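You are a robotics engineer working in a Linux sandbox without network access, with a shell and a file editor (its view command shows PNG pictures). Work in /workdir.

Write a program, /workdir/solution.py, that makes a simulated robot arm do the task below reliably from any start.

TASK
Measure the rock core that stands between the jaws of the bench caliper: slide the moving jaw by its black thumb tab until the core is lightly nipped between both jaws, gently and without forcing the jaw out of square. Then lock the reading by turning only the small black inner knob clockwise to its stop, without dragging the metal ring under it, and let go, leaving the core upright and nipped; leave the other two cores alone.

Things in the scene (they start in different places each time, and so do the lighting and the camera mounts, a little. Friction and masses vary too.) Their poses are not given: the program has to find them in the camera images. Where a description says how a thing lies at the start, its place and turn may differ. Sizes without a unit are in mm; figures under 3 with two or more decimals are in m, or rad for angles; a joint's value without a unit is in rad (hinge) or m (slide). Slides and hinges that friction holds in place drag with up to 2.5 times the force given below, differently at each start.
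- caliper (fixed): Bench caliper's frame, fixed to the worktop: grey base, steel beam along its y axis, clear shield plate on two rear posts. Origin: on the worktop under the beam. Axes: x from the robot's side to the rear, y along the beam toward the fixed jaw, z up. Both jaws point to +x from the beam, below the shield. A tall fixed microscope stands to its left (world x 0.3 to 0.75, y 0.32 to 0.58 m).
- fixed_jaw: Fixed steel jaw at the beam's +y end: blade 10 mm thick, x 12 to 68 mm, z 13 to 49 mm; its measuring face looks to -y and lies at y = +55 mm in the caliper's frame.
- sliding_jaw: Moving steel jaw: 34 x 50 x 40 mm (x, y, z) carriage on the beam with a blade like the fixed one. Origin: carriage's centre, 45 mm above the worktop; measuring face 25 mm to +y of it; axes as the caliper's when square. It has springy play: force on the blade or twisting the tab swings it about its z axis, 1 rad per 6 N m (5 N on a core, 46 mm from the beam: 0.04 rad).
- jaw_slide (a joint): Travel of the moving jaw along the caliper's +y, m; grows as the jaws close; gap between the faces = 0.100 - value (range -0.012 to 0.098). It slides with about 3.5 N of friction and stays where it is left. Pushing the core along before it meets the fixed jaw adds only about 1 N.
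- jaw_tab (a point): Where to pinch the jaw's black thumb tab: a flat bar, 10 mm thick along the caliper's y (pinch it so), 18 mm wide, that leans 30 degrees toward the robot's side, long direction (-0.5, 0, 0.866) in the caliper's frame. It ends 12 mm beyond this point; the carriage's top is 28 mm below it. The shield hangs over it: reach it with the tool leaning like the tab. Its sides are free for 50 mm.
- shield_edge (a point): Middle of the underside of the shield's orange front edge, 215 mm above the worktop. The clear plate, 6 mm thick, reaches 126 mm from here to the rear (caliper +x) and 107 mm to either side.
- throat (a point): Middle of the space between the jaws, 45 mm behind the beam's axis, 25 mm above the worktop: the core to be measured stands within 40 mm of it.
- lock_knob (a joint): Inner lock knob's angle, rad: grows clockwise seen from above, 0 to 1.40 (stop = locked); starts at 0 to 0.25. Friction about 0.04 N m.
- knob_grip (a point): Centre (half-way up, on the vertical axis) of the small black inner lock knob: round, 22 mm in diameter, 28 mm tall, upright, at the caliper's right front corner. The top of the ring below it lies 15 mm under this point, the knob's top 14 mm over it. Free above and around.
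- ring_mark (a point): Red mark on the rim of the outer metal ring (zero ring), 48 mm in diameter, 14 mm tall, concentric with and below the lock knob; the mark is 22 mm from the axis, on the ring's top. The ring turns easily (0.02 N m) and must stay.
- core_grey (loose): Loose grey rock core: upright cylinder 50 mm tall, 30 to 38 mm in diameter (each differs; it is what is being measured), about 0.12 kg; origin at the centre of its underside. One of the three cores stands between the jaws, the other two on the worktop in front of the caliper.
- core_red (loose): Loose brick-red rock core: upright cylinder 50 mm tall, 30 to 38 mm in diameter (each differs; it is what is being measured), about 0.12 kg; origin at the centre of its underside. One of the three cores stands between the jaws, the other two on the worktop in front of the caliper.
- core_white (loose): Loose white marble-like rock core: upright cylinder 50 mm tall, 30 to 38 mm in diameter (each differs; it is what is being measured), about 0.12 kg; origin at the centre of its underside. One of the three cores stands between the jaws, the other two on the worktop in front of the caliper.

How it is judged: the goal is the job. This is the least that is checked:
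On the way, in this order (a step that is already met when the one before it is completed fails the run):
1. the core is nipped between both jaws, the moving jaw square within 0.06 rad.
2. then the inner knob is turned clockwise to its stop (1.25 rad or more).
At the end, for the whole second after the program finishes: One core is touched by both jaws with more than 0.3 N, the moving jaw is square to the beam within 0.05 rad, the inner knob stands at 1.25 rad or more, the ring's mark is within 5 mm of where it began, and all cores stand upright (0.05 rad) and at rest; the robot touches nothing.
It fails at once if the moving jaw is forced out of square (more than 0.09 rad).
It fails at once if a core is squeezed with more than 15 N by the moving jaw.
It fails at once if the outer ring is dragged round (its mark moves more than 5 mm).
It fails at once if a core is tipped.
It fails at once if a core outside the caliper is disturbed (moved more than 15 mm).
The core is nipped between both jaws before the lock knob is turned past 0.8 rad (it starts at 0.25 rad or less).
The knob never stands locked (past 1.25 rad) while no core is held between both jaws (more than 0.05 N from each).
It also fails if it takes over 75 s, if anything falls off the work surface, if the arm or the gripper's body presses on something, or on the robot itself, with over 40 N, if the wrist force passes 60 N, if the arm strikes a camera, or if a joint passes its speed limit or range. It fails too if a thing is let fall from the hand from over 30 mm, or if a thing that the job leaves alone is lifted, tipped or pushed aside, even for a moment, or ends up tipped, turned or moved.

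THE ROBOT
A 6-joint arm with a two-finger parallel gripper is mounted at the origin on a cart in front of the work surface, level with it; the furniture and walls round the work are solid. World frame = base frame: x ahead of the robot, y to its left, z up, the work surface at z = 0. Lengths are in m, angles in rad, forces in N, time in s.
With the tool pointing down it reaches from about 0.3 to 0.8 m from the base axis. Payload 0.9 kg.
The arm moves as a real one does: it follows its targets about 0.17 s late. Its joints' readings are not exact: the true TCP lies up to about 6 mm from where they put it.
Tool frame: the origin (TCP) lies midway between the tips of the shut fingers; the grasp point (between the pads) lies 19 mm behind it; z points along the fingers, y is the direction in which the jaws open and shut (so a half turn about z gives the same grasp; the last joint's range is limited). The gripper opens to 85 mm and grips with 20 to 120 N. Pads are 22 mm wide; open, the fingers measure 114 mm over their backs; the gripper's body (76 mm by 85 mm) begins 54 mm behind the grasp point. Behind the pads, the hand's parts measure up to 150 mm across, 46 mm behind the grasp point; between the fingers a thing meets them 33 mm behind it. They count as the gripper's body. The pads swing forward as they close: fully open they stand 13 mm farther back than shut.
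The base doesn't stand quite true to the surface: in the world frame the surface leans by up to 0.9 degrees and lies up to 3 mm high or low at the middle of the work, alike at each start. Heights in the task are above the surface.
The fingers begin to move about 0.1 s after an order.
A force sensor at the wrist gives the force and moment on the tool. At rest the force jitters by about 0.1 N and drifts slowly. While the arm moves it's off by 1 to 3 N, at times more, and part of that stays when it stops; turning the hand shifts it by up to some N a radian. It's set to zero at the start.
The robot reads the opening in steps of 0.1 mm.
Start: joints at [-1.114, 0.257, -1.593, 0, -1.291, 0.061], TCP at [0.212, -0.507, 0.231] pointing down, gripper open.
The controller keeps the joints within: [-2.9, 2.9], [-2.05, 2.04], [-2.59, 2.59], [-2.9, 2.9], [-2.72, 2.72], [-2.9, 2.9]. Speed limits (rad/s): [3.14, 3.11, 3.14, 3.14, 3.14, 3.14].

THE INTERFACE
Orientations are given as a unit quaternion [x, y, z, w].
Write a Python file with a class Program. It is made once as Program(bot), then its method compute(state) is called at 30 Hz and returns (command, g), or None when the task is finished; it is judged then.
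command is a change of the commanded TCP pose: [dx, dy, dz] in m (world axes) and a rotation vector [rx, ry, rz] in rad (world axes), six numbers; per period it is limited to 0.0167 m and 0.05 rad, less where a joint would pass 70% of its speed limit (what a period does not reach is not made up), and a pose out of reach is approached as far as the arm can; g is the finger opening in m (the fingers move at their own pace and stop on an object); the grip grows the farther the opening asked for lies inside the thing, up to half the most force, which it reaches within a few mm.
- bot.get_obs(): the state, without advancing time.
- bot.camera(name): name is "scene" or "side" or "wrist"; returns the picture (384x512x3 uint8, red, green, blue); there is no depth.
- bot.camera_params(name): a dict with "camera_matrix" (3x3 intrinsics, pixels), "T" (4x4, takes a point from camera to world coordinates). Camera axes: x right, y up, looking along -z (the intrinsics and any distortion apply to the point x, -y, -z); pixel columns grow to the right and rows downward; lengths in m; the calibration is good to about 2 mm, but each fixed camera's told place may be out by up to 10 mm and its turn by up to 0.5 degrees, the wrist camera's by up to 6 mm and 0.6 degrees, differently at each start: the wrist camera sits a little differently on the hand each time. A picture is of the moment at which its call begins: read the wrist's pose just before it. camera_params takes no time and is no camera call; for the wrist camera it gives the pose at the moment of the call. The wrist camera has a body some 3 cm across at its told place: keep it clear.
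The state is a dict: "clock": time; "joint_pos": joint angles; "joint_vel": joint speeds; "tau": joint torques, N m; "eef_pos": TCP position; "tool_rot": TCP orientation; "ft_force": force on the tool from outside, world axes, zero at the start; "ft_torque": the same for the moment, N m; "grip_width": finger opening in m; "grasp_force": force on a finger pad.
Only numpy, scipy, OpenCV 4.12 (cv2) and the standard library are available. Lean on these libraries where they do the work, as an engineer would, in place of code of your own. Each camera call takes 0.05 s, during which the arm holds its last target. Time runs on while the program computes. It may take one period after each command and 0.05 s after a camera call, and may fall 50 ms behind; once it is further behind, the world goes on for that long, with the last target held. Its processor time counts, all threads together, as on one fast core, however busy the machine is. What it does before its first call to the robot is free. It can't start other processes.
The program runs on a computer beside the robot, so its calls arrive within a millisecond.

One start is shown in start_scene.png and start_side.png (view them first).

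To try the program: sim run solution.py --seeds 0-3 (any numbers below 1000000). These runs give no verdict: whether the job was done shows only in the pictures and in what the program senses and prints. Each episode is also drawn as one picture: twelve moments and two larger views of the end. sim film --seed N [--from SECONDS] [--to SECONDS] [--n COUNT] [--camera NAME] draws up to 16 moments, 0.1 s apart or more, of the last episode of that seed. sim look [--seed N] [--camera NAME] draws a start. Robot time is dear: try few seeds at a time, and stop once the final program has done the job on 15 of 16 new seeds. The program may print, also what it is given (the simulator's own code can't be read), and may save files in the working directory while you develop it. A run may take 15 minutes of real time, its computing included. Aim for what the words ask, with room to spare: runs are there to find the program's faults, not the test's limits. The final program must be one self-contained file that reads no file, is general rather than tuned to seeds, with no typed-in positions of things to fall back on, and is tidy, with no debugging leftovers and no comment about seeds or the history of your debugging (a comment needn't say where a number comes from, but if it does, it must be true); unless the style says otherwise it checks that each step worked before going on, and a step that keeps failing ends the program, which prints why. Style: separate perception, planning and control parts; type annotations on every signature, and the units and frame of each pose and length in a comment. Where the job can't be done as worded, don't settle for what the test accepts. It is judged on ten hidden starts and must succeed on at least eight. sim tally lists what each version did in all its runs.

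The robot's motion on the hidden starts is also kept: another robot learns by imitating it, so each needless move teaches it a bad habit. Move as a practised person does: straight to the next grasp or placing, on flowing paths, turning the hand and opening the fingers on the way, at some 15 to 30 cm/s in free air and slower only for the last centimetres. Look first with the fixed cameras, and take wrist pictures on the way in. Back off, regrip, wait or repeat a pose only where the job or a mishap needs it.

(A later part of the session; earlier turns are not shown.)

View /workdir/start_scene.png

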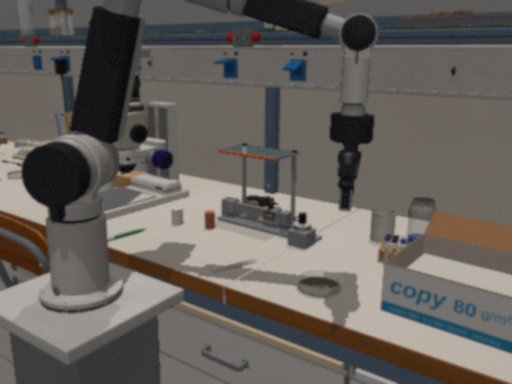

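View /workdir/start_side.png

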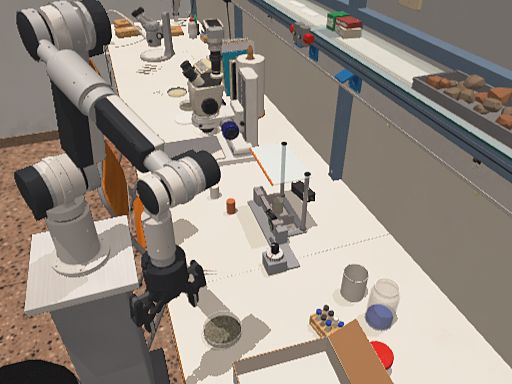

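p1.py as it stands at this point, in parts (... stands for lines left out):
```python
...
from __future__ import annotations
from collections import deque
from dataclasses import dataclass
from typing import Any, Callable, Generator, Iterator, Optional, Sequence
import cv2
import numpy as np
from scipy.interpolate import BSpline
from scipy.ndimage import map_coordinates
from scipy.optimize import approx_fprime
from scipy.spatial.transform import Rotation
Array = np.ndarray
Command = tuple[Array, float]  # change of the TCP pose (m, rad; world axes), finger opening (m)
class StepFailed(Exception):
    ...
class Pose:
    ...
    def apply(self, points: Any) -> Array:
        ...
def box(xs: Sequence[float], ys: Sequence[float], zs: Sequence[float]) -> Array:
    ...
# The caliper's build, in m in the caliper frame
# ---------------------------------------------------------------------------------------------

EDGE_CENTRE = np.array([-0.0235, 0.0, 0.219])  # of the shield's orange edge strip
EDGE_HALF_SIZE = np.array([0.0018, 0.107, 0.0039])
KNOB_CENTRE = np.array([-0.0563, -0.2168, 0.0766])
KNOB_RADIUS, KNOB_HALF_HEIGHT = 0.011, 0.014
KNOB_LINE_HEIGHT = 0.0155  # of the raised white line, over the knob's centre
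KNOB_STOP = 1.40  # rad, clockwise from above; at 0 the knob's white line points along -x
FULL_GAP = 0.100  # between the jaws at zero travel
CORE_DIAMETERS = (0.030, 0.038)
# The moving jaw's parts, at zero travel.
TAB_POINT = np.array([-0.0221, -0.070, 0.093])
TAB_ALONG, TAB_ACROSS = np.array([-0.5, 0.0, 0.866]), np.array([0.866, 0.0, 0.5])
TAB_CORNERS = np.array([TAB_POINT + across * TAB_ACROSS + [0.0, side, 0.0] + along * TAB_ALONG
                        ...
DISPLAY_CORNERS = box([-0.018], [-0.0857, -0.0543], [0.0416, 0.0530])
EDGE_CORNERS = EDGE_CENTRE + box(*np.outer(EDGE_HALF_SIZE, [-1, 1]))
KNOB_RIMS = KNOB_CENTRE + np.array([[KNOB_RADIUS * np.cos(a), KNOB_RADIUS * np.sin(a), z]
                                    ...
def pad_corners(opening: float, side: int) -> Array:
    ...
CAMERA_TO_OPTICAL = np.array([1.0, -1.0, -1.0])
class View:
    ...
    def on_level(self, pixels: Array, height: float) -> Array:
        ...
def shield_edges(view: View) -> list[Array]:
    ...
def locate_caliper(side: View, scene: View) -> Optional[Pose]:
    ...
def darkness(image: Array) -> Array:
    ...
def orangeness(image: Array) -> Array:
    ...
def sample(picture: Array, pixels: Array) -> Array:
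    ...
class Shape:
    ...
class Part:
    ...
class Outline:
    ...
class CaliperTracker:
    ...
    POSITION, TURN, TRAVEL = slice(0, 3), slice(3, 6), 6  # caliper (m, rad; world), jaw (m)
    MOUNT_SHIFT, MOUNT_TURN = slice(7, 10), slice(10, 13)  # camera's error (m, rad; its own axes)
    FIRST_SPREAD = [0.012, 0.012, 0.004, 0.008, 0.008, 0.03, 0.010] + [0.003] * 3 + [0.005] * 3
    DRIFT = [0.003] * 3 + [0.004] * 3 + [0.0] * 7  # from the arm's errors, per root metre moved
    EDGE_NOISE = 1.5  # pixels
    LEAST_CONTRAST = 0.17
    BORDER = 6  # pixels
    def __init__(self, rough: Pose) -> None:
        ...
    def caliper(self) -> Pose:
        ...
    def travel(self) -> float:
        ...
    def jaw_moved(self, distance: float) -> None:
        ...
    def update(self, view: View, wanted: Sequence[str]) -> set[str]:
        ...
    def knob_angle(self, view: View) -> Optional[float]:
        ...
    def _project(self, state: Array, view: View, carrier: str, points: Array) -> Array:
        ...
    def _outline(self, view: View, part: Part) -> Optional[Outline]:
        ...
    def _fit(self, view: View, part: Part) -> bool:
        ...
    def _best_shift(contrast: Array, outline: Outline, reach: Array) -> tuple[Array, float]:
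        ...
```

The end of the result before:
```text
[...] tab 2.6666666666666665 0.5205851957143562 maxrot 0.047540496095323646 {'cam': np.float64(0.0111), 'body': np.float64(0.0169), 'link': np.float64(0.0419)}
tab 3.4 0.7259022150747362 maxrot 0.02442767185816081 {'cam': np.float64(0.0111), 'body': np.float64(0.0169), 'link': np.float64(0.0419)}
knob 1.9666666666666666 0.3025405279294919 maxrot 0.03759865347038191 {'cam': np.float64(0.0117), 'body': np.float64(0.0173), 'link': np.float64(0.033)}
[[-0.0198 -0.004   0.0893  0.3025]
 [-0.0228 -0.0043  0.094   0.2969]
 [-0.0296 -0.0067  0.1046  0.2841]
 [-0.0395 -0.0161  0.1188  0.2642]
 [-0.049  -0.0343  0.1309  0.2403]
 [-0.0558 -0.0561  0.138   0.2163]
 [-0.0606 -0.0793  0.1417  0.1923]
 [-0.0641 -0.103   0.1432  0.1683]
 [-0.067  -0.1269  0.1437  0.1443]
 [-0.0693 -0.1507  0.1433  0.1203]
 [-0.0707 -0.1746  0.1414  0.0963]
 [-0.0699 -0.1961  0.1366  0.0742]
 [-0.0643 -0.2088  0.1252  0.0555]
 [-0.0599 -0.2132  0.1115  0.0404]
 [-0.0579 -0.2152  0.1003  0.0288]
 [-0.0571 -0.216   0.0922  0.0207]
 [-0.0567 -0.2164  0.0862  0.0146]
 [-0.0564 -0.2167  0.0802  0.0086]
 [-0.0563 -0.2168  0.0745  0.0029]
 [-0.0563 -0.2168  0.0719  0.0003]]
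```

```bash
cd /workdir; sed -i 's/KNOB_LINE_HEIGHT = 0.0155/KNOB_LINE_HEIGHT = 0.017/' p1.py; cat p1.py p2.py p3x.py > exp.py; sim run exp.py --seeds 1-1; cat > pl.py <<'E'
import pickle,sys,numpy as np
from scipy.spatial.transform import Rotation as Ro
np.set_printoptions(precision=2,suppress=True,linewidth=200,floatmode='fixed')
d=pickle.load(open(sys.argv[1],'rb'));C=Ro.from_rotvec(d['x'][3:6]).inv();o=d['x'][:3];k=int(sys.argv[2])
for i,(ph,st,tp,tq,w) in enumerate(d['log']):
    if i%k==0 and ph in sys.argv[3:]:
        yaw=lambda q:(C*Ro.from_quat(q)).as_euler('xyz')[2]
        print(f"{st['clock']:.2f} {ph}",C.apply(st['eef_pos']-o)*1e3,C.apply(tp-st['eef_pos'])*1e3,'F',C.apply(st['ft_force']),'T',C.apply(st['ft_torque'])*100,f"w {w*1e3:.1f} {st['grip_width']*1e3:.1f} g {st['grasp_force']:.1f} yaw {yaw(tq):.3f} {yaw(st['tool_rot']):.3f}")
E
python3 pl.py d3/s0.pkl 3 attab close fast slow hold open off
```

```bash
cd /workdir; python3 pl.py d3/s0.pkl 3 atknob close2 turn hold2 open2; ls -t pics | head -1
```

```text
seed 1: ran (26.47 s)
  peaks (forces smoothed over 0.04 s; joint_speed as a share of its limit): {'wrist_N': 30.9, 'joint_speed': 0.34}
  printed:
    1.9 totab ['jaw', 'knob', 'pads'] [0.6025, 0.0172, -0.0022, 0.0035, 0.003, 0.206, -0.0058, 0.0034, 0.0026, 0.0002, 0.0036, -0.0018, -0.0001] 0.16593835139942759
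    2.15 totab ['edge', 'jaw', 'knob', 'pads'] [0.6019, 0.0172, -0.0008, -0.0022, -0.0036, 0.2055, -0.007, 0.0038, 0.0029, 0.0001, 0.002, 0.0003, -0.0009] 0.09683702238915036
    2.4 totab ['edge', 'jaw', 'knob', 'pads'] [0.603, 0.0167, -0.0013, -0.0025, -0.0031, 0.2033, -0.0067, 0.0039, 0.0028, 0.0001, 0.0029, 0.0007, -0.0015] 0.11134530949040305
    2.65 totab ['edge', 'jaw', 'knob', 'pads'] [0.6031, 0.0167, -0.001, -0.0016, -0.0037, 0.2039, -0.0065, 0.0039, 0.0027, 0.0002, 0.0031, 0.0008, -0.0014] 0.1109598495017845
    3.83 attab [] [0.6031, 0.0167, -0.001, -0.0016, -0.0037, 0.2039, -0.0065, 0.0039, 0.0027, 0.0002, 0.0031, 0.0008, -0.0014] -7.491146163331452e-05
    5.92 close [] [0.6031, 0.0167, -0.001, -0.0016, -0.0037, 0.2039, -0.0065, 0.0039, 0.0027, 0.0002, 0.0031, 0.0008, -0.0014] -0.00015227170657156243
    12.2 hold [] [0.6031, 0.0167, -0.001, -0.0016, -0.0037, 0.2039, -0.0065, 0.0039, 0.0027, 0.0002, 0.0031, 0.0008, -0.0014] None
    gap 0.03530588322018145
    12.75 open [] [0.6031, 0.0167, -0.001, -0.0016, -0.0037, 0.2039, 0.0647, 0.0039, 0.0027, 0.0002, 0.0031, 0.0008, -0.0014] None
    13.97 off ['edge', 'jaw'] [0.6044, 0.0167, -0.0008, -0.0012, -0.0041, 0.2015, 0.0641, 0.004, 0.0027, 0.0002, 0.0032, 0.0012, -0.0019] None
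    15.48 toknob ['knob'] [0.6039, 0.0165, -0.0012, -0.0013, -0.0041, 0.2001, 0.0642, 0.004, 0.0026, 0.0002, 0.0035, 0.0013, -0.0024] 0.14128026267353808
    15.83 toknob ['knob'] [0.6032, 0.0169, -0.0011, -0.0015, -0.0041, 0.1993, 0.0641, 0.004, 0.0026, 0.0002, 0.0034, 0.0014, -0.0029] 0.08964718718112502
    16.05 toknob ['knob'] [0.603, 0.017, -0.0011, -0.0017, -0.0038, 0.199, 0.0641, 0.004, 0.0026, 0.0003, 0.0033, 0.0015, -0.003] 0.0999032521862158
    17.17 atknob [] [0.603, 0.017, -0.0011, -0.0017, -0.0038, 0.199, 0.0641, 0.004, 0.0026, 0.0003, 0.0033, 0.0015, -0.003] 0.10169254744811695
    19.28 close2 [] [0.603, 0.017, -0.0011, -0.0017, -0.0038, 0.199, 0.0641, 0.004, 0.0026, 0.0003, 0.0033, 0.0015, -0.003] 0.09938855223247837
    23.4 hold2 [] [0.603, 0.017, -0.0011, -0.0017, -0.0038, 0.199, 0.0641, 0.004, 0.0026, 0.0003, 0.0033, 0.0015, -0.003] 1.3494553995270169
    25.12 open2 ['knob'] [0.6027, 0.0169, -0.0016, -0.0005, -0.0038, 0.1987, 0.0641, 0.0041, 0.0026, 0.0002, 0.0033, 0.002, -0.0034] 1.3976632199795245
seed 1 drawn, picture: /workdir/pics/film_9_1.png
1 run
3.50 attab [-20.23 -76.91  91.82] [ 1.55  0.12 -2.41] F [0.27 2.66 0.02] T [-0.67 34.66  3.68] w 40.0 40.0 g 0.0 yaw 0.006 0.006
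3.60 attab [-19.29 -76.97  90.38] [ 0.62  0.18 -0.98] F [0.50 2.48 0.05] T [-0.58 34.62  4.17] w 40.0 40.0 g 0.0 yaw 0.006 0.006
3.70 attab [-18.80 -77.08  90.33] [ 0.13  0.29 -0.92] F [0.18 2.31 0.30] T [-1.25 34.10  3.81] w 40.0 40.0 g 0.0 yaw 0.006 0.006
3.80 attab [-18.61 -77.13  90.37] [-0.07  0.34 -0.96] F [0.40 2.64 0.35] T [-0.88 33.62  4.91] w 40.0 40.0 g 0.0 yaw 0.006 0.006
3.95 close [-18.58 -77.13  90.21] [-0.09  0.34 -0.80] F [0.14 2.55 0.37] T [-1.01 34.22  4.01] w 14.0 40.0 g 0.0 yaw 0.006 0.006
4.05 close [-18.60 -77.12  90.10] [-0.08  0.33 -0.69] F [0.05 2.82 0.35] T [-1.84 34.26  4.61] w 14.0 31.7 g 0.0 yaw 0.006 0.006
4.15 close [-18.61 -77.10  90.03] [-0.07  0.31 -0.62] F [0.25 2.64 0.44] T [-1.26 34.68  4.08] w 14.0 16.7 g 0.0 yaw 0.006 0.006
4.25 close [-18.61 -77.10  90.00] [-0.07  0.31 -0.59] F [0.06 2.60 0.32] T [-0.66 33.77  4.74] w 14.0 14.0 g 0.0 yaw 0.006 0.006
4.35 close [-18.61 -77.09  89.98] [-0.06  0.30 -0.57] F [-0.12  2.94  0.65] T [-0.92 34.54  4.54] w 13.7 14.0 g 0.0 yaw 0.006 0.006
4.45 close [-18.61 -77.10  89.98] [-0.06  0.30 -0.57] F [-0.12  2.67  0.44] T [-0.36 34.21  4.37] w 13.2 13.7 g 0.0 yaw 0.006 0.006
4.55 close [-18.61 -77.09  89.97] [-0.06  0.30 -0.56] F [0.01 2.77 0.36] T [-0.89 34.89  4.57] w 12.8 13.2 g 0.0 yaw 0.006 0.006
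4.65 close [-18.61 -77.09  89.96] [-0.06  0.30 -0.55] F [-0.03  2.50  0.53] T [-0.95 33.98  4.46] w 12.3 12.8 g 0.0 yaw 0.006 0.006
4.75 close [-18.61 -77.09  89.96] [-0.06  0.30 -0.55] F [0.13 2.90 0.43] T [-0.80 34.18  4.37] w 11.9 12.3 g 0.0 yaw 0.006 0.006
4.85 close [-18.62 -77.09  89.96] [-0.06  0.30 -0.55] F [0.19 2.76 0.31] T [-0.91 34.45  3.97] w 11.4 11.9 g 0.0 yaw 0.006 0.006
4.95 close [-18.61 -77.09  89.96] [-0.06  0.30 -0.55] F [0.06 2.59 0.48] T [-1.56 34.56  3.79] w 11.0 11.4 g 0.0 yaw 0.006 0.006
5.05 close [-18.62 -77.08  89.96] [-0.06  0.29 -0.55] F [-0.24  3.22  0.75] T [ 6.35 34.73  8.42] w 10.5 11.0 g 0.3 yaw 0.006 0.006
5.15 close [-18.62 -77.07  89.96] [-0.06  0.28 -0.55] F [-0.52  3.92  1.54] T [18.03 33.94 15.93] w 10.1 10.5 g 0.6 yaw 0.006 0.006
5.25 close [-18.58 -76.96  89.96] [-0.10  0.16 -0.55] F [-1.20  4.53  1.89] T [25.14 35.87 20.62] w 9.6 10.1 g 0.8 yaw 0.006 0.006
5.35 close [-18.55 -76.94  89.99] [-0.12  0.15 -0.58] F [-2.13  3.08  3.41] T [-4.60 40.73  3.34] w 9.2 9.9 g 8.7 yaw 0.006 0.006
5.45 close [-18.55 -76.95  90.00] [-0.13  0.16 -0.59] F [-3.28  2.54  4.87] T [-14.83  44.57  -2.30] w 8.9 9.6 g 18.2 yaw 0.006 0.006
5.55 close [-18.54 -76.96  90.01] [-0.13  0.16 -0.60] F [-3.86  2.57  5.96] T [-15.82  46.50  -2.77] w 8.9 9.4 g 24.9 yaw 0.006 0.006
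5.65 close [-18.54 -76.96  90.01] [-0.13  0.17 -0.60] F [-3.97  2.60  5.80] T [-15.38  46.40  -2.00] w 8.9 9.4 g 24.9 yaw 0.006 0.006
5.75 close [-18.54 -76.96  90.01] [-0.13  0.17 -0.60] F [-3.75  2.67  5.87] T [-15.20  46.74  -1.59] w 8.9 9.4 g 24.9 yaw 0.006 0.006
5.85 close [-18.54 -76.96  90.01] [-0.13  0.17 -0.60] F [-3.85  2.64  5.94] T [-15.38  46.13  -2.03] w 8.9 9.4 g 24.9 yaw 0.006 0.006
6.00 fast [-18.55 -76.96  90.01] [-0.13  1.16 -0.60] F [-4.17  2.44  5.97] T [-14.65  46.99  -2.30] w 8.9 9.4 g 24.9 yaw 0.006 0.006
6.10 fast [-18.36 -76.81  90.07] [-0.34  4.02 -0.66] F [-7.00  0.86  7.10] T [-48.80  89.92 -23.54] w 8.9 9.4 g 25.3 yaw 0.006 0.006
6.20 fast [-17.83 -75.96  90.17] [-0.89  6.17 -0.77] F [-16.50  -1.58  12.79] T [-95.75 194.64 -53.96] w 8.9 9.4 g 26.9 yaw 0.006 0.004
6.30 fast [-17.50 -74.06  90.11] [-1.22  7.27 -0.71] F [-23.14  -2.05  22.13] T [-94.30 214.71 -52.75] w 8.9 9.4 g 28.5 yaw 0.006 0.004
6.40 fast [-17.52 -71.31  90.10] [-1.22  7.52 -0.70] F [-21.73  -1.57  21.55] T [-94.43 203.04 -52.88] w 8.9 9.4 g 28.3 yaw 0.006 0.003
6.50 fast [-17.49 -68.29  90.08] [-1.26  7.50 -0.69] F [-20.79  -2.68  20.44] T [-93.63 199.40 -53.94] w 8.9 9.4 g 28.2 yaw 0.006 0.003
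6.60 fast [-17.46 -65.24  90.06] [-1.31  7.44 -0.67] F [-20.43  -2.00  19.97] T [-94.35 194.54 -53.25] w 8.9 9.4 g 28.1 yaw 0.006 0.003
6.70 fast [-17.44 -62.19  90.04] [-1.35  7.40 -0.66] F [-21.14  -2.92  20.29] T [-94.22 188.97 -53.11] w 8.9 9.4 g 28.0 yaw 0.006 0.003
6.80 fast [-17.41 -59.14  90.03] [-1.40  7.35 -0.65] F [-19.67  -1.76  18.63] T [-94.45 184.75 -53.40] w 8.9 9.4 g 28.0 yaw 0.006 0.003
6.90 fast [-17.38 -56.10  90.01] [-1.44  7.30 -0.63] F [-19.08  -2.24  18.69] T [-94.44 180.83 -53.19] w 8.9 9.4 g 27.9 yaw 0.006 0.003
7.00 fast [-17.35 -53.05  90.00] [-1.48  7.26 -0.62] F [-18.51  -2.32  18.82] T [-94.44 175.67 -53.70] w 8.9 9.4 g 27.8 yaw 0.006 0.003
7.10 fast [-17.32 -50.01  89.99] [-1.53  7.22 -0.61] F [-18.50  -2.04  18.40] T [-95.31 170.48 -53.81] w 8.9 9.4 g 27.7 yaw 0.006 0.003
7.20 fast [-17.30 -46.96  89.97] [-1.57  7.17 -0.60] F [-18.06  -2.13  17.54] T [-94.84 165.57 -54.19] w 8.9 9.4 g 27.6 yaw 0.006 0.003
7.30 fast [-17.27 -43.92  89.95] [-1.61  7.13 -0.59] F [-17.43  -2.79  16.92] T [-95.03 161.11 -54.30] w 8.9 9.4 g 27.5 yaw 0.006 0.003
7.40 fast [-17.25 -40.88  89.94] [-1.65  7.09 -0.57] F [-16.58  -2.66  16.96] T [-96.50 155.99 -54.17] w 8.9 9.4 g 27.4 yaw 0.006 0.003
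7.50 fast [-17.22 -37.84  89.92] [-1.69  7.05 -0.56] F [-16.13  -2.24  17.12] T [-96.08 151.58 -53.97] w 8.9 9.4 g 27.3 yaw 0.006 0.003
7.60 fast [-17.19 -34.80  89.91] [-1.74  7.01 -0.55] F [-15.35  -2.15  15.79] T [-96.77 146.36 -53.67] w 8.9 9.4 g 27.2 yaw 0.006 0.003
7.70 fast [-17.17 -31.76  89.88] [-1.77  6.97 -0.53] F [-14.90  -2.65  15.79] T [-96.00 141.97 -54.65] w 8.9 9.4 g 27.1 yaw 0.006 0.003
7.80 fast [-17.12 -28.78  89.89] [-1.84  6.99 -0.54] F [-14.82  -2.68  15.73] T [-100.89  141.18  -59.50] w 8.9 9.4 g 27.2 yaw 0.006 0.003
7.90 fast [-17.11 -25.78  89.87] [-1.87  6.99 -0.52] F [-13.94  -2.76  14.57] T [-102.70  133.78  -59.95] w 8.9 9.4 g 27.2 yaw 0.006 0.003
8.00 fast [-17.08 -22.75  89.85] [-1.91  6.96 -0.51] F [-13.25  -2.48  14.48] T [-103.55  128.45  -59.84] w 8.9 9.4 g 27.1 yaw 0.006 0.003
8.10 slow [-17.06 -19.81  89.83] [-1.93  4.41 -0.49] F [-12.95  -2.36  13.84] T [-101.20  123.96  -59.68] w 8.9 9.4 g 26.9 yaw 0.006 0.003
8.20 slow [-17.04 -17.93  89.83] [-1.96  2.94 -0.49] F [-12.05  -1.97  13.01] T [-100.93  121.83  -58.41] w 8.9 9.4 g 26.9 yaw 0.006 0.003
8.30 slow [-17.03 -17.12  89.82] [-1.97  2.53 -0.48] F [-12.64  -2.41  13.61] T [-101.40  120.69  -58.93] w 8.9 9.4 g 26.9 yaw 0.006 0.003
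8.40 slow [-17.02 -16.65  89.82] [-1.98  2.46 -0.48] F [-12.17  -2.68  13.40] T [-101.47  120.28  -59.19] w 8.9 9.4 g 26.9 yaw 0.006 0.003
8.50 slow [-17.02 -16.24  89.82] [-1.98  2.45 -0.48] F [-12.04  -2.61  13.25] T [-101.25  117.94  -59.19] w 8.9 9.4 g 26.9 yaw 0.006 0.003
8.60 slow [-17.02 -15.84  89.81] [-1.99  2.45 -0.47] F [-12.37  -2.19  12.96] T [-101.58  117.59  -59.24] w 8.9 9.4 g 26.9 yaw 0.006 0.003
8.70 slow [-17.02 -15.44  89.82] [-1.99  2.45 -0.48] F [-12.31  -2.55  13.00] T [-101.46  117.89  -59.14] w 8.9 9.4 g 26.9 yaw 0.006 0.003
8.80 slow [-17.01 -15.04  89.81] [-2.00  2.44 -0.47] F [-12.17  -2.48  12.81] T [-101.59  117.72  -59.21] w 8.9 9.4 g 26.8 yaw 0.006 0.003
8.90 slow [-17.01 -14.63  89.81] [-2.01  2.44 -0.48] F [-12.16  -2.54  13.12] T [-101.31  115.45  -59.18] w 8.9 9.4 g 26.8 yaw 0.006 0.003
9.00 slow [-17.01 -14.23  89.81] [-2.01  2.43 -0.47] F [-11.99  -2.61  12.85] T [-102.06  115.43  -58.78] w 8.9 9.4 g 26.8 yaw 0.006 0.003
9.10 slow [-17.00 -13.82  89.80] [-2.01  2.43 -0.47] F [-11.92  -2.72  12.70] T [-101.53  115.17  -59.16] w 8.9 9.4 g 26.8 yaw 0.006 0.003
9.20 slow [-17.00 -13.42  89.80] [-2.02  2.43 -0.47] F [-11.56  -2.66  12.91] T [-101.42  114.61  -59.70] w 8.9 9.4 g 26.8 yaw 0.006 0.003
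9.30 slow [-17.00 -13.02  89.80] [-2.02  2.42 -0.47] F [-11.44  -2.36  12.78] T [-101.46  113.93  -59.16] w 8.9 9.4 g 26.8 yaw 0.006 0.003
9.40 slow [-16.99 -12.61  89.80] [-2.03  2.41 -0.47] F [-11.64  -2.46  12.32] T [-101.60  113.48  -59.19] w 8.9 9.4 g 26.8 yaw 0.006 0.003
9.50 slow [-16.99 -12.20  89.80] [-2.03  2.41 -0.46] F [-11.36  -2.61  12.34] T [-101.48  112.60  -59.71] w 8.9 9.4 g 26.8 yaw 0.006 0.003
9.60 slow [-16.99 -11.80  89.80] [-2.04  2.41 -0.46] F [-11.23  -2.39  12.68] T [-101.71  112.42  -59.28] w 8.9 9.4 g 26.7 yaw 0.006 0.003
9.70 slow [-16.98 -11.40  89.80] [-2.05  2.40 -0.46] F [-11.12  -2.54  12.72] T [-101.72  110.90  -59.39] w 8.9 9.4 g 26.7 yaw 0.006 0.003
9.80 slow [-16.98 -10.99  89.79] [-2.05  2.40 -0.45] F [-11.58  -2.68  12.88] T [-102.00  110.83  -59.28] w 8.9 9.4 g 26.7 yaw 0.006 0.003
9.90 slow [-16.97 -10.59  89.80] [-2.06  2.39 -0.46] F [-11.50  -2.63  12.25] T [-101.34  109.81  -59.30] w 8.9 9.4 g 26.7 yaw 0.006 0.003
10.00 slow [-16.97 -10.18  89.79] [-2.06  2.39 -0.46] F [-11.18  -2.59  11.90] T [-102.06  109.76  -59.89] w 8.9 9.4 g 26.7 yaw 0.006 0.003
10.10 slow [-16.97  -9.78  89.79] [-2.07  2.38 -0.45] F [-11.00  -2.65  11.96] T [-101.63  109.05  -59.69] w 8.9 9.4 g 26.7 yaw 0.006 0.003
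10.20 slow [-16.97  -9.38  89.78] [-2.07  2.38 -0.45] F [-10.60  -2.85  12.35] T [-101.88  108.31  -59.63] w 8.9 9.4 g 26.7 yaw 0.006 0.003
10.30 slow [-16.97  -8.97  89.78] [-2.07  2.38 -0.45] F [-10.54  -2.99  11.88] T [-102.10  108.06  -59.18] w 8.9 9.4 g 26.7 yaw 0.006 0.003
10.40 slow [-16.96  -8.56  89.78] [-2.08  2.37 -0.45] F [-10.53  -2.67  11.89] T [-102.07  107.35  -59.87] w 8.9 9.4 g 26.6 yaw 0.006 0.003
10.50 slow [-16.96  -8.16  89.78] [-2.09  2.37 -0.45] F [-10.39  -2.64  12.01] T [-102.34  105.67  -58.69] w 8.9 9.4 g 26.6 yaw 0.006 0.003
10.60 slow [-16.95  -7.76  89.78] [-2.09  2.36 -0.45] F [-10.05  -2.72  11.63] T [-102.32  105.66  -59.44] w 8.9 9.4 g 26.6 yaw 0.006 0.003
10.70 slow [-16.95  -7.49  89.78] [-2.10  2.50 -0.45] F [-10.73  -3.78  11.78] T [-121.08  110.90  -75.52] w 8.9 9.4 g 26.8 yaw 0.006 0.002
10.80 slow [-16.95  -7.28  89.79] [-2.10  2.68 -0.46] F [-10.93  -4.43  11.51] T [-133.07  113.20  -86.38] w 8.9 9.4 g 27.2 yaw 0.006 0.002
10.90 slow [-16.95  -7.05  89.79] [-2.10  2.85 -0.46] F [-10.58  -5.17  11.57] T [-144.61  115.68  -96.99] w 8.9 9.4 g 27.6 yaw 0.006 0.002
11.00 slow [-16.95  -6.81  89.80] [-2.11  3.02 -0.47] F [-10.77  -6.09  11.03] T [-156.03  117.49 -106.36] w 8.9 9.4 g 28.1 yaw 0.006 0.002
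11.10 slow [-16.95  -6.58  89.80] [-2.11  3.19 -0.47] F [-10.85  -6.44  11.03] T [-166.82  120.52 -116.77] w 8.9 9.4 g 28.6 yaw 0.006 0.001
11.20 slow [-16.96  -6.34  89.80] [-2.10  3.34 -0.47] F [-10.86  -7.18  10.88] T [-177.77  121.86 -126.41] w 8.9 9.4 g 29.2 yaw 0.006 0.001
11.30 slow [-16.96  -6.09  89.80] [-2.11  3.50 -0.47] F [-11.33  -7.88  10.60] T [-188.79  125.77 -136.60] w 8.9 9.4 g 29.8 yaw 0.006 0.001
11.40 hold [-16.95  -5.85  89.80] [-2.11  3.52 -0.48] F [-10.85  -8.64  10.41] T [-199.44  126.87 -145.67] w 8.9 9.4 g 30.5 yaw 0.006 0.001
11.50 hold [-16.96  -5.65  89.80] [-2.11  3.32 -0.48] F [-11.15  -9.23  10.44] T [-208.36  128.88 -153.75] w 8.9 9.4 g 31.1 yaw 0.006 0.001
11.60 hold [-16.96  -5.59  89.80] [-2.10  3.26 -0.48] F [-11.08  -9.23  10.49] T [-210.97  128.15 -155.50] w 8.9 9.4 g 31.2 yaw 0.006 0.000
11.70 hold [-16.96  -5.58  89.81] [-2.10  3.25 -0.48] F [-11.17  -9.53  10.47] T [-210.79  128.37 -156.04] w 8.9 9.4 g 31.2 yaw 0.006 0.000
11.80 hold [-16.96  -5.58  89.81] [-2.10  3.25 -0.48] F [-11.15  -9.50  10.37] T [-211.05  128.66 -155.65] w 8.9 9.4 g 31.2 yaw 0.006 0.000
11.90 hold [-16.96  -5.58  89.81] [-2.10  3.25 -0.48] F [-11.09  -9.24  10.38] T [-210.73  128.54 -155.90] w 8.9 9.4 g 31.2 yaw 0.006 0.000
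12.00 hold [-16.96  -5.58  89.80] [-2.10  3.25 -0.48] F [-11.01  -9.70  10.24] T [-210.77  129.12 -156.05] w 8.9 9.4 g 31.2 yaw 0.006 0.000
12.10 hold [-16.96  -5.58  89.81] [-2.10  3.25 -0.48] F [-11.08  -9.33  10.25] T [-211.26  128.69 -156.07] w 8.9 9.4 g 31.2 yaw 0.006 0.000
12.20 hold [-16.96  -5.58  89.80] [-2.10  3.25 -0.47] F [-11.05  -9.28  10.18] T [-210.43  128.86 -156.20] w 8.9 9.4 g 31.2 yaw 0.006 0.000
12.35 open [-16.96  -5.58  89.81] [-2.10  3.25 -0.48] F [-11.02  -9.57  10.45] T [-210.78  128.41 -155.80] w 40.0 9.4 g 31.2 yaw 0.006 0.000
12.45 open [-16.71  -4.02  89.75] [-2.36  1.69 -0.42] F [0.37 2.26 1.76] T [-0.37 30.00  3.64] w 40.0 22.7 g 0.0 yaw 0.006 0.003
12.55 open [-17.27  -2.81  89.23] [-1.79  0.48  0.09] F [0.31 2.41 1.40] T [-0.70 33.42  4.22] w 40.0 37.7 g 0.0 yaw 0.006 0.005
12.65 open [-17.88  -2.43  89.34] [-1.18  0.10 -0.02] F [0.16 2.71 1.40] T [-1.06 33.44  4.01] w 40.0 40.0 g 0.0 yaw 0.006 0.005
12.75 open [-18.12  -2.35  89.77] [-0.94  0.02 -0.44] F [-0.35  2.34  1.26] T [-0.89 32.15  4.13] w 40.0 40.0 g 0.0 yaw 0.006 0.005
12.90 off [-18.38  -2.34  90.09] [-2.53  0.01  2.21] F [0.63 2.57 0.87] T [-0.20 33.31  4.18] w 40.0 40.0 g 0.0 yaw 0.006 0.005
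13.00 off [-19.83  -2.10  91.24] [-6.65 -0.25  9.96] F [0.24 1.35 0.96] T [-0.80 33.23  2.81] w 40.0 40.0 g 0.0 yaw 0.006 0.006
13.10 off [-23.80  -1.28  96.49] [-9.57 -1.10 15.73] F [-0.06  3.17  0.43] T [-1.18 34.60  3.68] w 40.0 40.0 g 0.0 yaw 0.006 0.007
13.20 off [-29.03  -0.54 106.49] [-9.38 -1.85 13.80] F [0.04 2.72 1.73] T [-0.55 33.23  4.39] w 40.0 40.0 g 0.0 yaw 0.006 0.009
13.30 off [-34.05  -1.03 116.60] [-7.78 -1.37  9.17] F [0.77 3.17 1.35] T [-1.11 33.37  4.19] w 40.0 40.0 g 0.0 yaw 0.006 0.009
13.40 off [-38.46  -1.74 123.61] [-6.54 -0.68  7.25] F [0.02 1.85 0.82] T [-1.35 33.41  3.24] w 40.0 40.0 g 0.0 yaw 0.006 0.008
13.50 off [-42.42  -2.21 128.52] [-5.76 -0.22  7.43] F [-0.30  2.59  0.92] T [-1.14 33.05  3.74] w 40.0 40.0 g 0.0 yaw 0.006 0.007
13.60 off [-45.93  -2.48 133.21] [-4.47  0.05  6.28] F [-0.09  1.77  0.54] T [-0.83 33.77  3.90] w 40.0 40.0 g 0.0 yaw 0.006 0.006
13.70 off [-48.53  -2.66 137.62] [-2.32  0.23  2.59] F [-0.12  2.21  0.01] T [-0.57 34.82  3.94] w 40.0 40.0 g 0.0 yaw 0.006 0.006
13.80 off [-49.85  -2.77 140.09] [-1.01  0.33  0.12] F [0.45 1.94 0.51] T [-0.08 33.76  3.63] w 40.0 40.0 g 0.0 yaw 0.006 0.006
13.90 off [-50.48  -2.76 140.51] [-0.37  0.32 -0.29] F [0.24 2.62 0.49] T [-0.46 34.41  4.50] w 40.0 40.0 g 0.0 yaw 0.006 0.006
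14.05 off [-50.82  -2.72 140.37] [ 0.18  0.29 -0.49] F [0.35 2.54 0.50] T [-0.80 33.85  3.67] w 40.0 40.0 g 0.0 yaw 0.006 0.006
14.15 off [-50.83  -2.72 140.39] [ 3.23  0.29 -5.37] F [0.35 2.46 0.53] T [-0.36 33.60  3.96] w 40.0 40.0 g 0.0 yaw 0.006 0.006
14.25 off [-50.44  -3.05 139.04] [ 6.30  0.64 -9.57] F [-0.12  1.90  2.54] T [-1.42 31.09  3.62] w 40.0 40.0 g 0.0 yaw 0.006 0.008
14.35 off [-48.51  -3.55 133.21] [ 7.55  1.15 -8.83] F [-0.20  2.25  1.19] T [-0.63 34.50  4.11] w 40.0 40.0 g 0.0 yaw 0.006 0.006
14.45 off [-44.88  -4.24 127.56] [ 7.09  1.85 -8.27] F [-0.70  3.31  0.45] T [-1.56 33.74  3.08] w 40.0 40.0 g 0.0 yaw 0.006 0.004
14.55 off [-41.08  -4.11 122.46] [ 5.60  1.73 -6.86] F [-0.05  2.80  0.58] T [-0.77 33.36  4.37] w 40.0 40.0 g 0.0 yaw 0.006 0.004
14.65 off [-38.03  -3.57 118.07] [ 3.07  1.19 -3.30] F [0.20 1.99 0.87] T [-1.29 33.17  4.04] w 40.0 40.0 g 0.0 yaw 0.006 0.004
```

```text
16.80 atknob [ -54.18 -217.68   78.16] [-1.71  0.99 -5.82] F [ 1.11  2.30 -0.04] T [ 0.93 -1.29  3.87] w 40.0 40.0 g 0.0 yaw 0.000 0.000
16.90 atknob [ -54.97 -217.35   74.93] [-0.92  0.66 -2.58] F [ 1.50  2.14 -0.32] T [ 1.52 -0.23  4.16] w 40.0 40.0 g 0.0 yaw 0.000 0.000
17.00 atknob [ -55.26 -217.24   73.90] [-0.63  0.55 -1.55] F [1.00 2.35 0.32] T [ 1.45 -0.27  3.88] w 40.0 40.0 g 0.0 yaw 0.000 0.000
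17.10 atknob [ -55.38 -217.20   73.60] [-0.51  0.51 -1.26] F [1.05 2.46 0.14] T [ 0.91 -0.67  4.16] w 40.0 40.0 g 0.0 yaw 0.000 0.000
17.25 close2 [ -55.59 -217.10   73.28] [-0.30  0.41 -0.93] F [1.16 2.50 0.06] T [ 1.69 -1.32  4.55] w 26.0 40.0 g 0.0 yaw 0.000 0.000
17.35 close2 [ -55.68 -217.06   73.12] [-0.21  0.37 -0.77] F [ 1.20  2.38 -0.35] T [ 1.16 -1.19  4.13] w 26.0 36.4 g 0.0 yaw 0.000 0.000
17.45 close2 [ -55.75 -217.03   73.02] [-0.14  0.34 -0.67] F [1.16 2.59 0.34] T [ 1.50 -0.85  4.42] w 26.0 26.1 g 0.0 yaw 0.000 0.000
17.55 close2 [ -55.78 -217.02   72.96] [-0.11  0.33 -0.62] F [1.18 2.37 0.09] T [ 1.44 -1.34  4.06] w 26.0 26.0 g 0.0 yaw 0.000 0.000
17.65 close2 [ -55.80 -217.01   72.94] [-0.09  0.32 -0.60] F [1.10 2.33 0.06] T [ 0.92 -0.85  4.25] w 25.8 26.0 g 0.0 yaw 0.000 0.000
17.75 close2 [ -55.81 -217.00   72.92] [-0.08  0.31 -0.58] F [1.37 2.22 0.30] T [ 1.40 -0.86  4.80] w 25.4 25.9 g 0.0 yaw 0.000 0.000
17.85 close2 [ -55.81 -217.00   72.91] [-0.08  0.31 -0.57] F [1.34 2.51 0.23] T [ 1.57 -1.58  4.38] w 24.9 25.4 g 0.0 yaw 0.000 0.000
17.95 close2 [ -55.82 -216.99   72.90] [-0.07  0.30 -0.56] F [1.19 2.59 0.21] T [ 1.68 -1.36  4.11] w 24.5 25.0 g 0.0 yaw 0.000 0.000
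18.05 close2 [ -55.82 -216.99   72.91] [-0.07  0.30 -0.56] F [1.21 2.51 0.29] T [ 1.51 -0.62  4.38] w 24.0 24.5 g 0.0 yaw 0.000 0.000
18.15 close2 [ -55.83 -216.99   72.90] [-0.06  0.30 -0.55] F [1.19 2.46 0.03] T [ 1.29 -0.92  4.80] w 23.6 24.1 g 0.0 yaw 0.000 0.000
18.25 close2 [ -55.82 -216.99   72.90] [-0.07  0.30 -0.56] F [1.33 2.31 0.27] T [ 2.25 -1.30  4.49] w 23.1 23.6 g 0.0 yaw 0.000 0.000
18.35 close2 [ -55.82 -216.99   72.90] [-0.07  0.30 -0.55] F [1.36 2.37 0.20] T [ 1.73 -1.87  4.16] w 22.7 23.2 g 0.0 yaw 0.000 0.000
18.45 close2 [ -55.82 -216.97   72.90] [-0.06  0.28 -0.55] F [0.94 3.71 0.68] T [19.91 -0.39  4.31] w 22.2 22.7 g 0.5 yaw 0.000 0.000
18.55 close2 [ -55.82 -216.93   72.91] [-0.07  0.24 -0.57] F [0.97 6.36 2.38] T [70.61  2.46  3.97] w 21.8 22.3 g 1.9 yaw 0.000 0.000
18.65 close2 [ -55.81 -216.87   72.92] [-0.08  0.18 -0.58] F [0.79 9.55 4.70] T [131.37   7.74   4.60] w 21.3 21.8 g 3.7 yaw 0.000 0.000
18.75 close2 [ -55.80 -216.87   72.94] [-0.08  0.18 -0.59] F [ 0.50 10.09  6.59] T [146.73  13.04   4.07] w 20.9 21.6 g 10.6 yaw 0.000 0.000
18.85 close2 [ -55.79 -216.87   72.96] [-0.10  0.18 -0.62] F [ 0.46 10.68  8.33] T [154.92  19.55   4.03] w 20.7 21.3 g 18.7 yaw 0.000 0.000
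18.95 close2 [ -55.79 -216.87   72.97] [-0.10  0.18 -0.62] F [ 0.25 10.70  8.53] T [158.07  21.32   3.67] w 20.7 21.2 g 21.6 yaw 0.000 0.000
19.05 close2 [ -55.79 -216.87   72.97] [-0.09  0.18 -0.63] F [ 0.20 10.87  8.65] T [157.58  21.08   4.24] w 20.7 21.2 g 21.6 yaw 0.000 0.000
19.15 close2 [ -55.79 -216.87   72.97] [-0.10  0.18 -0.62] F [ 0.06 10.56  8.60] T [157.77  21.50   4.13] w 20.7 21.2 g 21.6 yaw 0.000 0.000
19.25 close2 [ -55.79 -216.87   72.97] [-0.10  0.18 -0.63] F [ 0.04 10.43  9.01] T [157.97  21.70   4.74] w 20.7 21.2 g 21.6 yaw 0.000 0.000
19.40 turn [ -55.79 -216.87   72.97] [-0.10  0.18 -0.62] F [ 0.21 10.20  8.63] T [158.04  21.22   6.40] w 20.7 21.2 g 21.5 yaw -0.050 -0.001
19.50 turn [ -55.79 -216.88   72.97] [-0.10  0.19 -0.62] F [-0.04 10.36  8.96] T [147.93  21.12  10.86] w 20.7 21.2 g 21.5 yaw -0.125 -0.030
19.60 turn [ -55.79 -216.90   72.97] [-0.10  0.21 -0.63] F [-0.27  9.03  8.88] T [130.82  20.79  10.81] w 20.7 21.2 g 21.5 yaw -0.200 -0.086
19.70 turn [ -55.79 -216.92   72.98] [-0.10  0.23 -0.63] F [-1.01  7.38  8.53] T [111.04  22.57  10.98] w 20.7 21.2 g 21.5 yaw -0.275 -0.154
19.80 turn [ -55.79 -216.94   72.98] [-0.10  0.25 -0.63] F [0.76 5.92 7.81] T [90.52 25.49 11.21] w 20.7 21.2 g 21.5 yaw -0.350 -0.227
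19.90 turn [ -55.80 -216.95   72.98] [-0.09  0.26 -0.63] F [-0.46  6.19  7.46] T [69.57 30.62 10.95] w 20.7 21.2 g 21.5 yaw -0.425 -0.301
20.00 turn [ -55.80 -216.98   72.98] [-0.09  0.29 -0.63] F [-0.96  4.83  7.33] T [50.23 38.09 11.91] w 20.7 21.2 g 21.6 yaw -0.500 -0.376
20.10 turn [ -55.83 -217.02   72.98] [-0.06  0.33 -0.64] F [-0.93  5.44  6.38] T [51.45 36.42 11.48] w 20.7 21.2 g 21.5 yaw -0.575 -0.451
20.20 turn [ -55.85 -217.06   72.99] [-0.04  0.37 -0.64] F [-0.83  5.56  7.72] T [49.41 38.84 11.06] w 20.7 21.2 g 21.5 yaw -0.650 -0.526
20.30 turn [ -55.86 -217.10   72.99] [-0.03  0.41 -0.65] F [-1.24  4.28  6.08] T [48.96 41.70 10.16] w 20.7 21.2 g 21.5 yaw -0.725 -0.601
20.40 turn [ -55.89 -217.13   72.99] [ 0.00  0.44 -0.65] F [-1.75  3.93  6.19] T [48.32 44.64 10.46] w 20.7 21.2 g 21.5 yaw -0.800 -0.676
20.50 turn [ -55.91 -217.17   72.99] [ 0.02  0.48 -0.65] F [-1.24  4.24  6.38] T [47.67 49.22 10.43] w 20.7 21.2 g 21.5 yaw -0.875 -0.751
20.60 turn [ -55.93 -217.20   72.99] [ 0.04  0.51 -0.65] F [-2.75  3.50  6.15] T [48.63 55.39  9.49] w 20.7 21.2 g 21.5 yaw -0.914 -0.825
20.70 turn [ -55.95 -217.22   73.00] [ 0.06  0.53 -0.65] F [-1.71  3.87  7.18] T [49.11 59.24  9.44] w 20.7 21.2 g 21.5 yaw -0.935 -0.879
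20.80 turn [ -55.96 -217.24   72.99] [ 0.07  0.55 -0.65] F [-2.46  3.32  6.35] T [49.54 62.31  9.36] w 20.7 21.2 g 21.5 yaw -0.956 -0.914
20.90 turn [ -55.97 -217.25   72.99] [ 0.09  0.56 -0.65] F [-2.96  2.89  5.94] T [51.31 65.02  9.87] w 20.7 21.2 g 21.5 yaw -0.977 -0.940
21.00 turn [ -55.97 -217.25   73.00] [ 0.08  0.56 -0.65] F [-2.46  4.19  6.54] T [51.00 67.08 10.64] w 20.7 21.2 g 21.5 yaw -0.998 -0.962
21.10 turn [ -55.99 -217.26   73.00] [ 0.10  0.57 -0.65] F [-2.71  3.59  6.41] T [52.21 68.98  9.72] w 20.7 21.2 g 21.5 yaw -1.019 -0.984
21.20 turn [ -55.99 -217.27   72.99] [ 0.10  0.58 -0.65] F [-2.69  4.11  5.85] T [52.71 71.20 10.33] w 20.7 21.2 g 21.5 yaw -1.040 -1.005
21.30 turn [ -56.00 -217.28   72.99] [ 0.11  0.59 -0.65] F [-2.90  4.09  6.60] T [53.20 73.76  9.53] w 20.7 21.2 g 21.5 yaw -1.061 -1.026
21.40 turn [ -56.01 -217.29   72.99] [ 0.12  0.60 -0.65] F [-3.59  3.66  6.69] T [53.87 76.31  9.26] w 20.7 21.2 g 21.5 yaw -1.082 -1.047
21.50 turn [ -56.01 -217.30   73.00] [ 0.12  0.61 -0.65] F [-3.85  4.06  6.51] T [54.07 79.04  9.34] w 20.7 21.2 g 21.5 yaw -1.103 -1.068
21.60 turn [ -56.02 -217.30   73.00] [ 0.13  0.61 -0.65] F [-4.03  3.55  6.51] T [55.26 80.65  9.37] w 20.7 21.2 g 21.5 yaw -1.124 -1.089
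21.70 turn [ -56.03 -217.31   72.99] [ 0.14  0.62 -0.65] F [-3.90  3.79  6.96] T [55.96 83.86  8.48] w 20.7 21.2 g 21.5 yaw -1.145 -1.110
21.80 turn [ -56.04 -217.31   72.99] [ 0.15  0.62 -0.64] F [-3.47  4.18  6.98] T [56.85 86.14  8.95] w 20.7 21.2 g 21.5 yaw -1.166 -1.131
21.90 turn [ -56.06 -217.32   72.98] [ 0.17  0.63 -0.64] F [-4.13  3.63  7.85] T [55.44 77.48  8.31] w 20.7 21.2 g 21.6 yaw -1.187 -1.152
22.00 turn [ -56.07 -217.33   72.98] [ 0.18  0.63 -0.64] F [-3.81  3.70  7.19] T [56.66 80.47  8.80] w 20.7 21.2 g 21.6 yaw -1.208 -1.173
22.10 turn [ -56.07 -217.33   72.98] [ 0.18  0.64 -0.63] F [-3.54  4.19  7.78] T [56.72 83.68  8.79] w 20.7 21.2 g 21.6 yaw -1.229 -1.194
22.20 turn [ -56.08 -217.34   72.98] [ 0.19  0.65 -0.64] F [-4.00  3.65  7.83] T [58.23 86.24  8.80] w 20.7 21.2 g 21.6 yaw -1.250 -1.215
22.30 turn [ -56.09 -217.34   72.98] [ 0.20  0.65 -0.64] F [-3.83  3.88  8.00] T [58.49 88.85  8.60] w 20.7 21.2 g 21.6 yaw -1.271 -1.236
22.40 turn [ -56.09 -217.35   72.98] [ 0.21  0.66 -0.63] F [-4.51  4.34  7.79] T [59.28 91.77  9.21] w 20.7 21.2 g 21.6 yaw -1.292 -1.257
22.50 turn [ -56.10 -217.35   72.98] [ 0.21  0.66 -0.63] F [-5.03  3.90  8.14] T [60.50 94.30  8.92] w 20.7 21.2 g 21.6 yaw -1.313 -1.278
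22.60 turn [ -56.11 -217.36   72.98] [ 0.22  0.67 -0.63] F [-4.68  4.68  8.25] T [62.39 98.54  8.37] w 20.7 21.2 g 21.6 yaw -1.334 -1.299
22.70 turn [ -56.12 -217.36   72.97] [ 0.23  0.67 -0.63] F [-5.11  3.59  7.90] T [ 63.67 100.53   8.55] w 20.7 21.2 g 21.7 yaw -1.355 -1.320
22.80 turn [ -56.14 -217.36   72.98] [ 0.25  0.67 -0.63] F [-4.86  4.12  7.81] T [57.03 97.68 13.86] w 20.7 21.2 g 21.6 yaw -1.376 -1.341
22.90 turn [ -56.15 -217.39   72.98] [ 0.26  0.70 -0.64] F [-4.12  4.14  7.75] T [62.48 93.75 40.80] w 20.7 21.2 g 21.6 yaw -1.397 -1.361
23.00 hold2 [ -56.18 -217.50   72.99] [ 0.29  0.81 -0.64] F [-3.76  3.34  6.17] T [46.94 71.36 47.14] w 20.7 21.2 g 21.4 yaw -1.397 -1.379
23.10 hold2 [ -56.19 -217.57   73.00] [ 0.31  0.88 -0.65] F [-3.19  2.85  4.60] T [31.98 60.17 48.57] w 20.7 21.2 g 21.4 yaw -1.397 -1.389
23.20 hold2 [ -56.20 -217.59   73.00] [ 0.31  0.90 -0.65] F [-2.57  1.92  4.41] T [16.30 59.74 48.78] w 20.7 21.2 g 21.3 yaw -1.397 -1.393
23.30 hold2 [ -56.20 -217.60   73.00] [ 0.31  0.91 -0.65] F [-2.63  1.86  4.38] T [16.37 59.41 51.99] w 20.7 21.2 g 21.3 yaw -1.397 -1.395
23.40 hold2 [ -56.20 -217.61   73.00] [ 0.31  0.92 -0.65] F [-2.56  0.68  3.93] T [ 1.30 58.25 45.17] w 20.7 21.2 g 21.3 yaw -1.397 -1.396
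23.55 open2 [ -56.19 -217.61   73.00] [ 0.30  0.92 -0.66] F [-2.46  0.89  4.25] T [ 1.50 57.97 46.15] w 40.0 21.2 g 21.3 yaw -1.397 -1.397
23.65 open2 [ -56.23 -217.58   72.74] [ 0.34  0.89 -0.40] F [-0.15  0.05  0.39] T [-1.76 -0.08  0.65] w 40.0 34.5 g 0.0 yaw -1.397 -1.399
23.75 open2 [ -56.25 -217.56   72.66] [ 0.36  0.87 -0.32] F [0.33 0.36 0.20] T [ 0.82 -0.43  0.71] w 40.0 40.0 g 0.0 yaw -1.397 -1.399
23.85 open2 [ -56.25 -217.56   72.66] [ 0.36  0.87 -0.32] F [ 0.42 -0.02  0.28] T [ 0.31 -0.24  1.23] w 40.0 40.0 g 0.0 yaw -1.397 -1.399
23.95 open2 [ -56.25 -217.56   72.66] [ 0.36  0.87 -0.31] F [0.52 0.52 0.17] T [-0.08 -0.38  0.73] w 40.0 40.0 g 0.0 yaw -1.397 -1.398
24.05 open2 [ -56.25 -217.56   72.66] [0.36 0.87 3.18] F [0.24 0.20 0.08] T [-0.09 -0.38  0.54] w 40.0 40.0 g 0.0 yaw -1.397 -1.398
24.15 open2 [ -56.40 -217.48   72.67] [ 0.51  0.81 13.67] F [0.64 0.10 0.36] T [-2.38 -4.48 -0.04] w 40.0 40.0 g 0.0 yaw -1.397 -1.397
24.25 open2 [ -58.82 -216.01   76.28] [ 2.94 -0.65 23.06] F [ 0.07 -0.06 -0.01] T [ 2.26  1.92 -0.70] w 40.0 40.0 g 0.0 yaw -1.397 -1.398
24.35 open2 [ -57.84 -216.51   88.70] [ 1.95 -0.14 20.16] F [-0.17 -1.88 -0.06] T [ 0.47 -0.69 -0.06] w 40.0 40.0 g 0.0 yaw -1.397 -1.397
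24.45 open2 [ -56.37 -217.26  101.81] [ 0.49  0.62 13.50] F [ 0.56 -0.51  1.04] T [ 0.10 -0.75  0.26] w 40.0 40.0 g 0.0 yaw -1.397 -1.397
24.55 open2 [ -56.02 -217.44  110.95] [ 0.13  0.81 10.36] F [ 0.38 -0.17 -0.35] T [ 0.54 -0.16  1.13] w 40.0 40.0 g 0.0 yaw -1.397 -1.397
24.65 open2 [ -56.16 -217.37  117.52] [0.27 0.74 9.78] F [ 0.20  1.12 -0.58] T [0.54 0.05 1.03] w 40.0 40.0 g 0.0 yaw -1.397 -1.397
24.75 open2 [ -56.16 -217.24  123.55] [0.27 0.62 7.95] F [ 1.10  0.59 -1.42] T [0.60 0.34 0.90] w 40.0 40.0 g 0.0 yaw -1.397 -1.397
24.85 open2 [ -55.86 -217.08  128.82] [-0.02  0.46  3.53] F [ 0.44 -0.20  0.70] T [-0.32 -0.20  0.35] w 40.0 40.0 g 0.0 yaw -1.397 -1.397
24.95 open2 [ -55.70 -217.00  131.68] [-0.19  0.38  0.67] F [ 0.48  0.43 -0.30] T [ 0.65 -0.54  0.27] w 40.0 40.0 g 0.0 yaw -1.397 -1.397
25.05 open2 [ -55.82 -216.88  132.39] [-0.07  0.26 -0.05] F [ 0.17  0.14 -0.08] T [ 0.44 -0.39  0.37] w 40.0 40.0 g 0.0 yaw -1.397 -1.397
film_9_1.png
```

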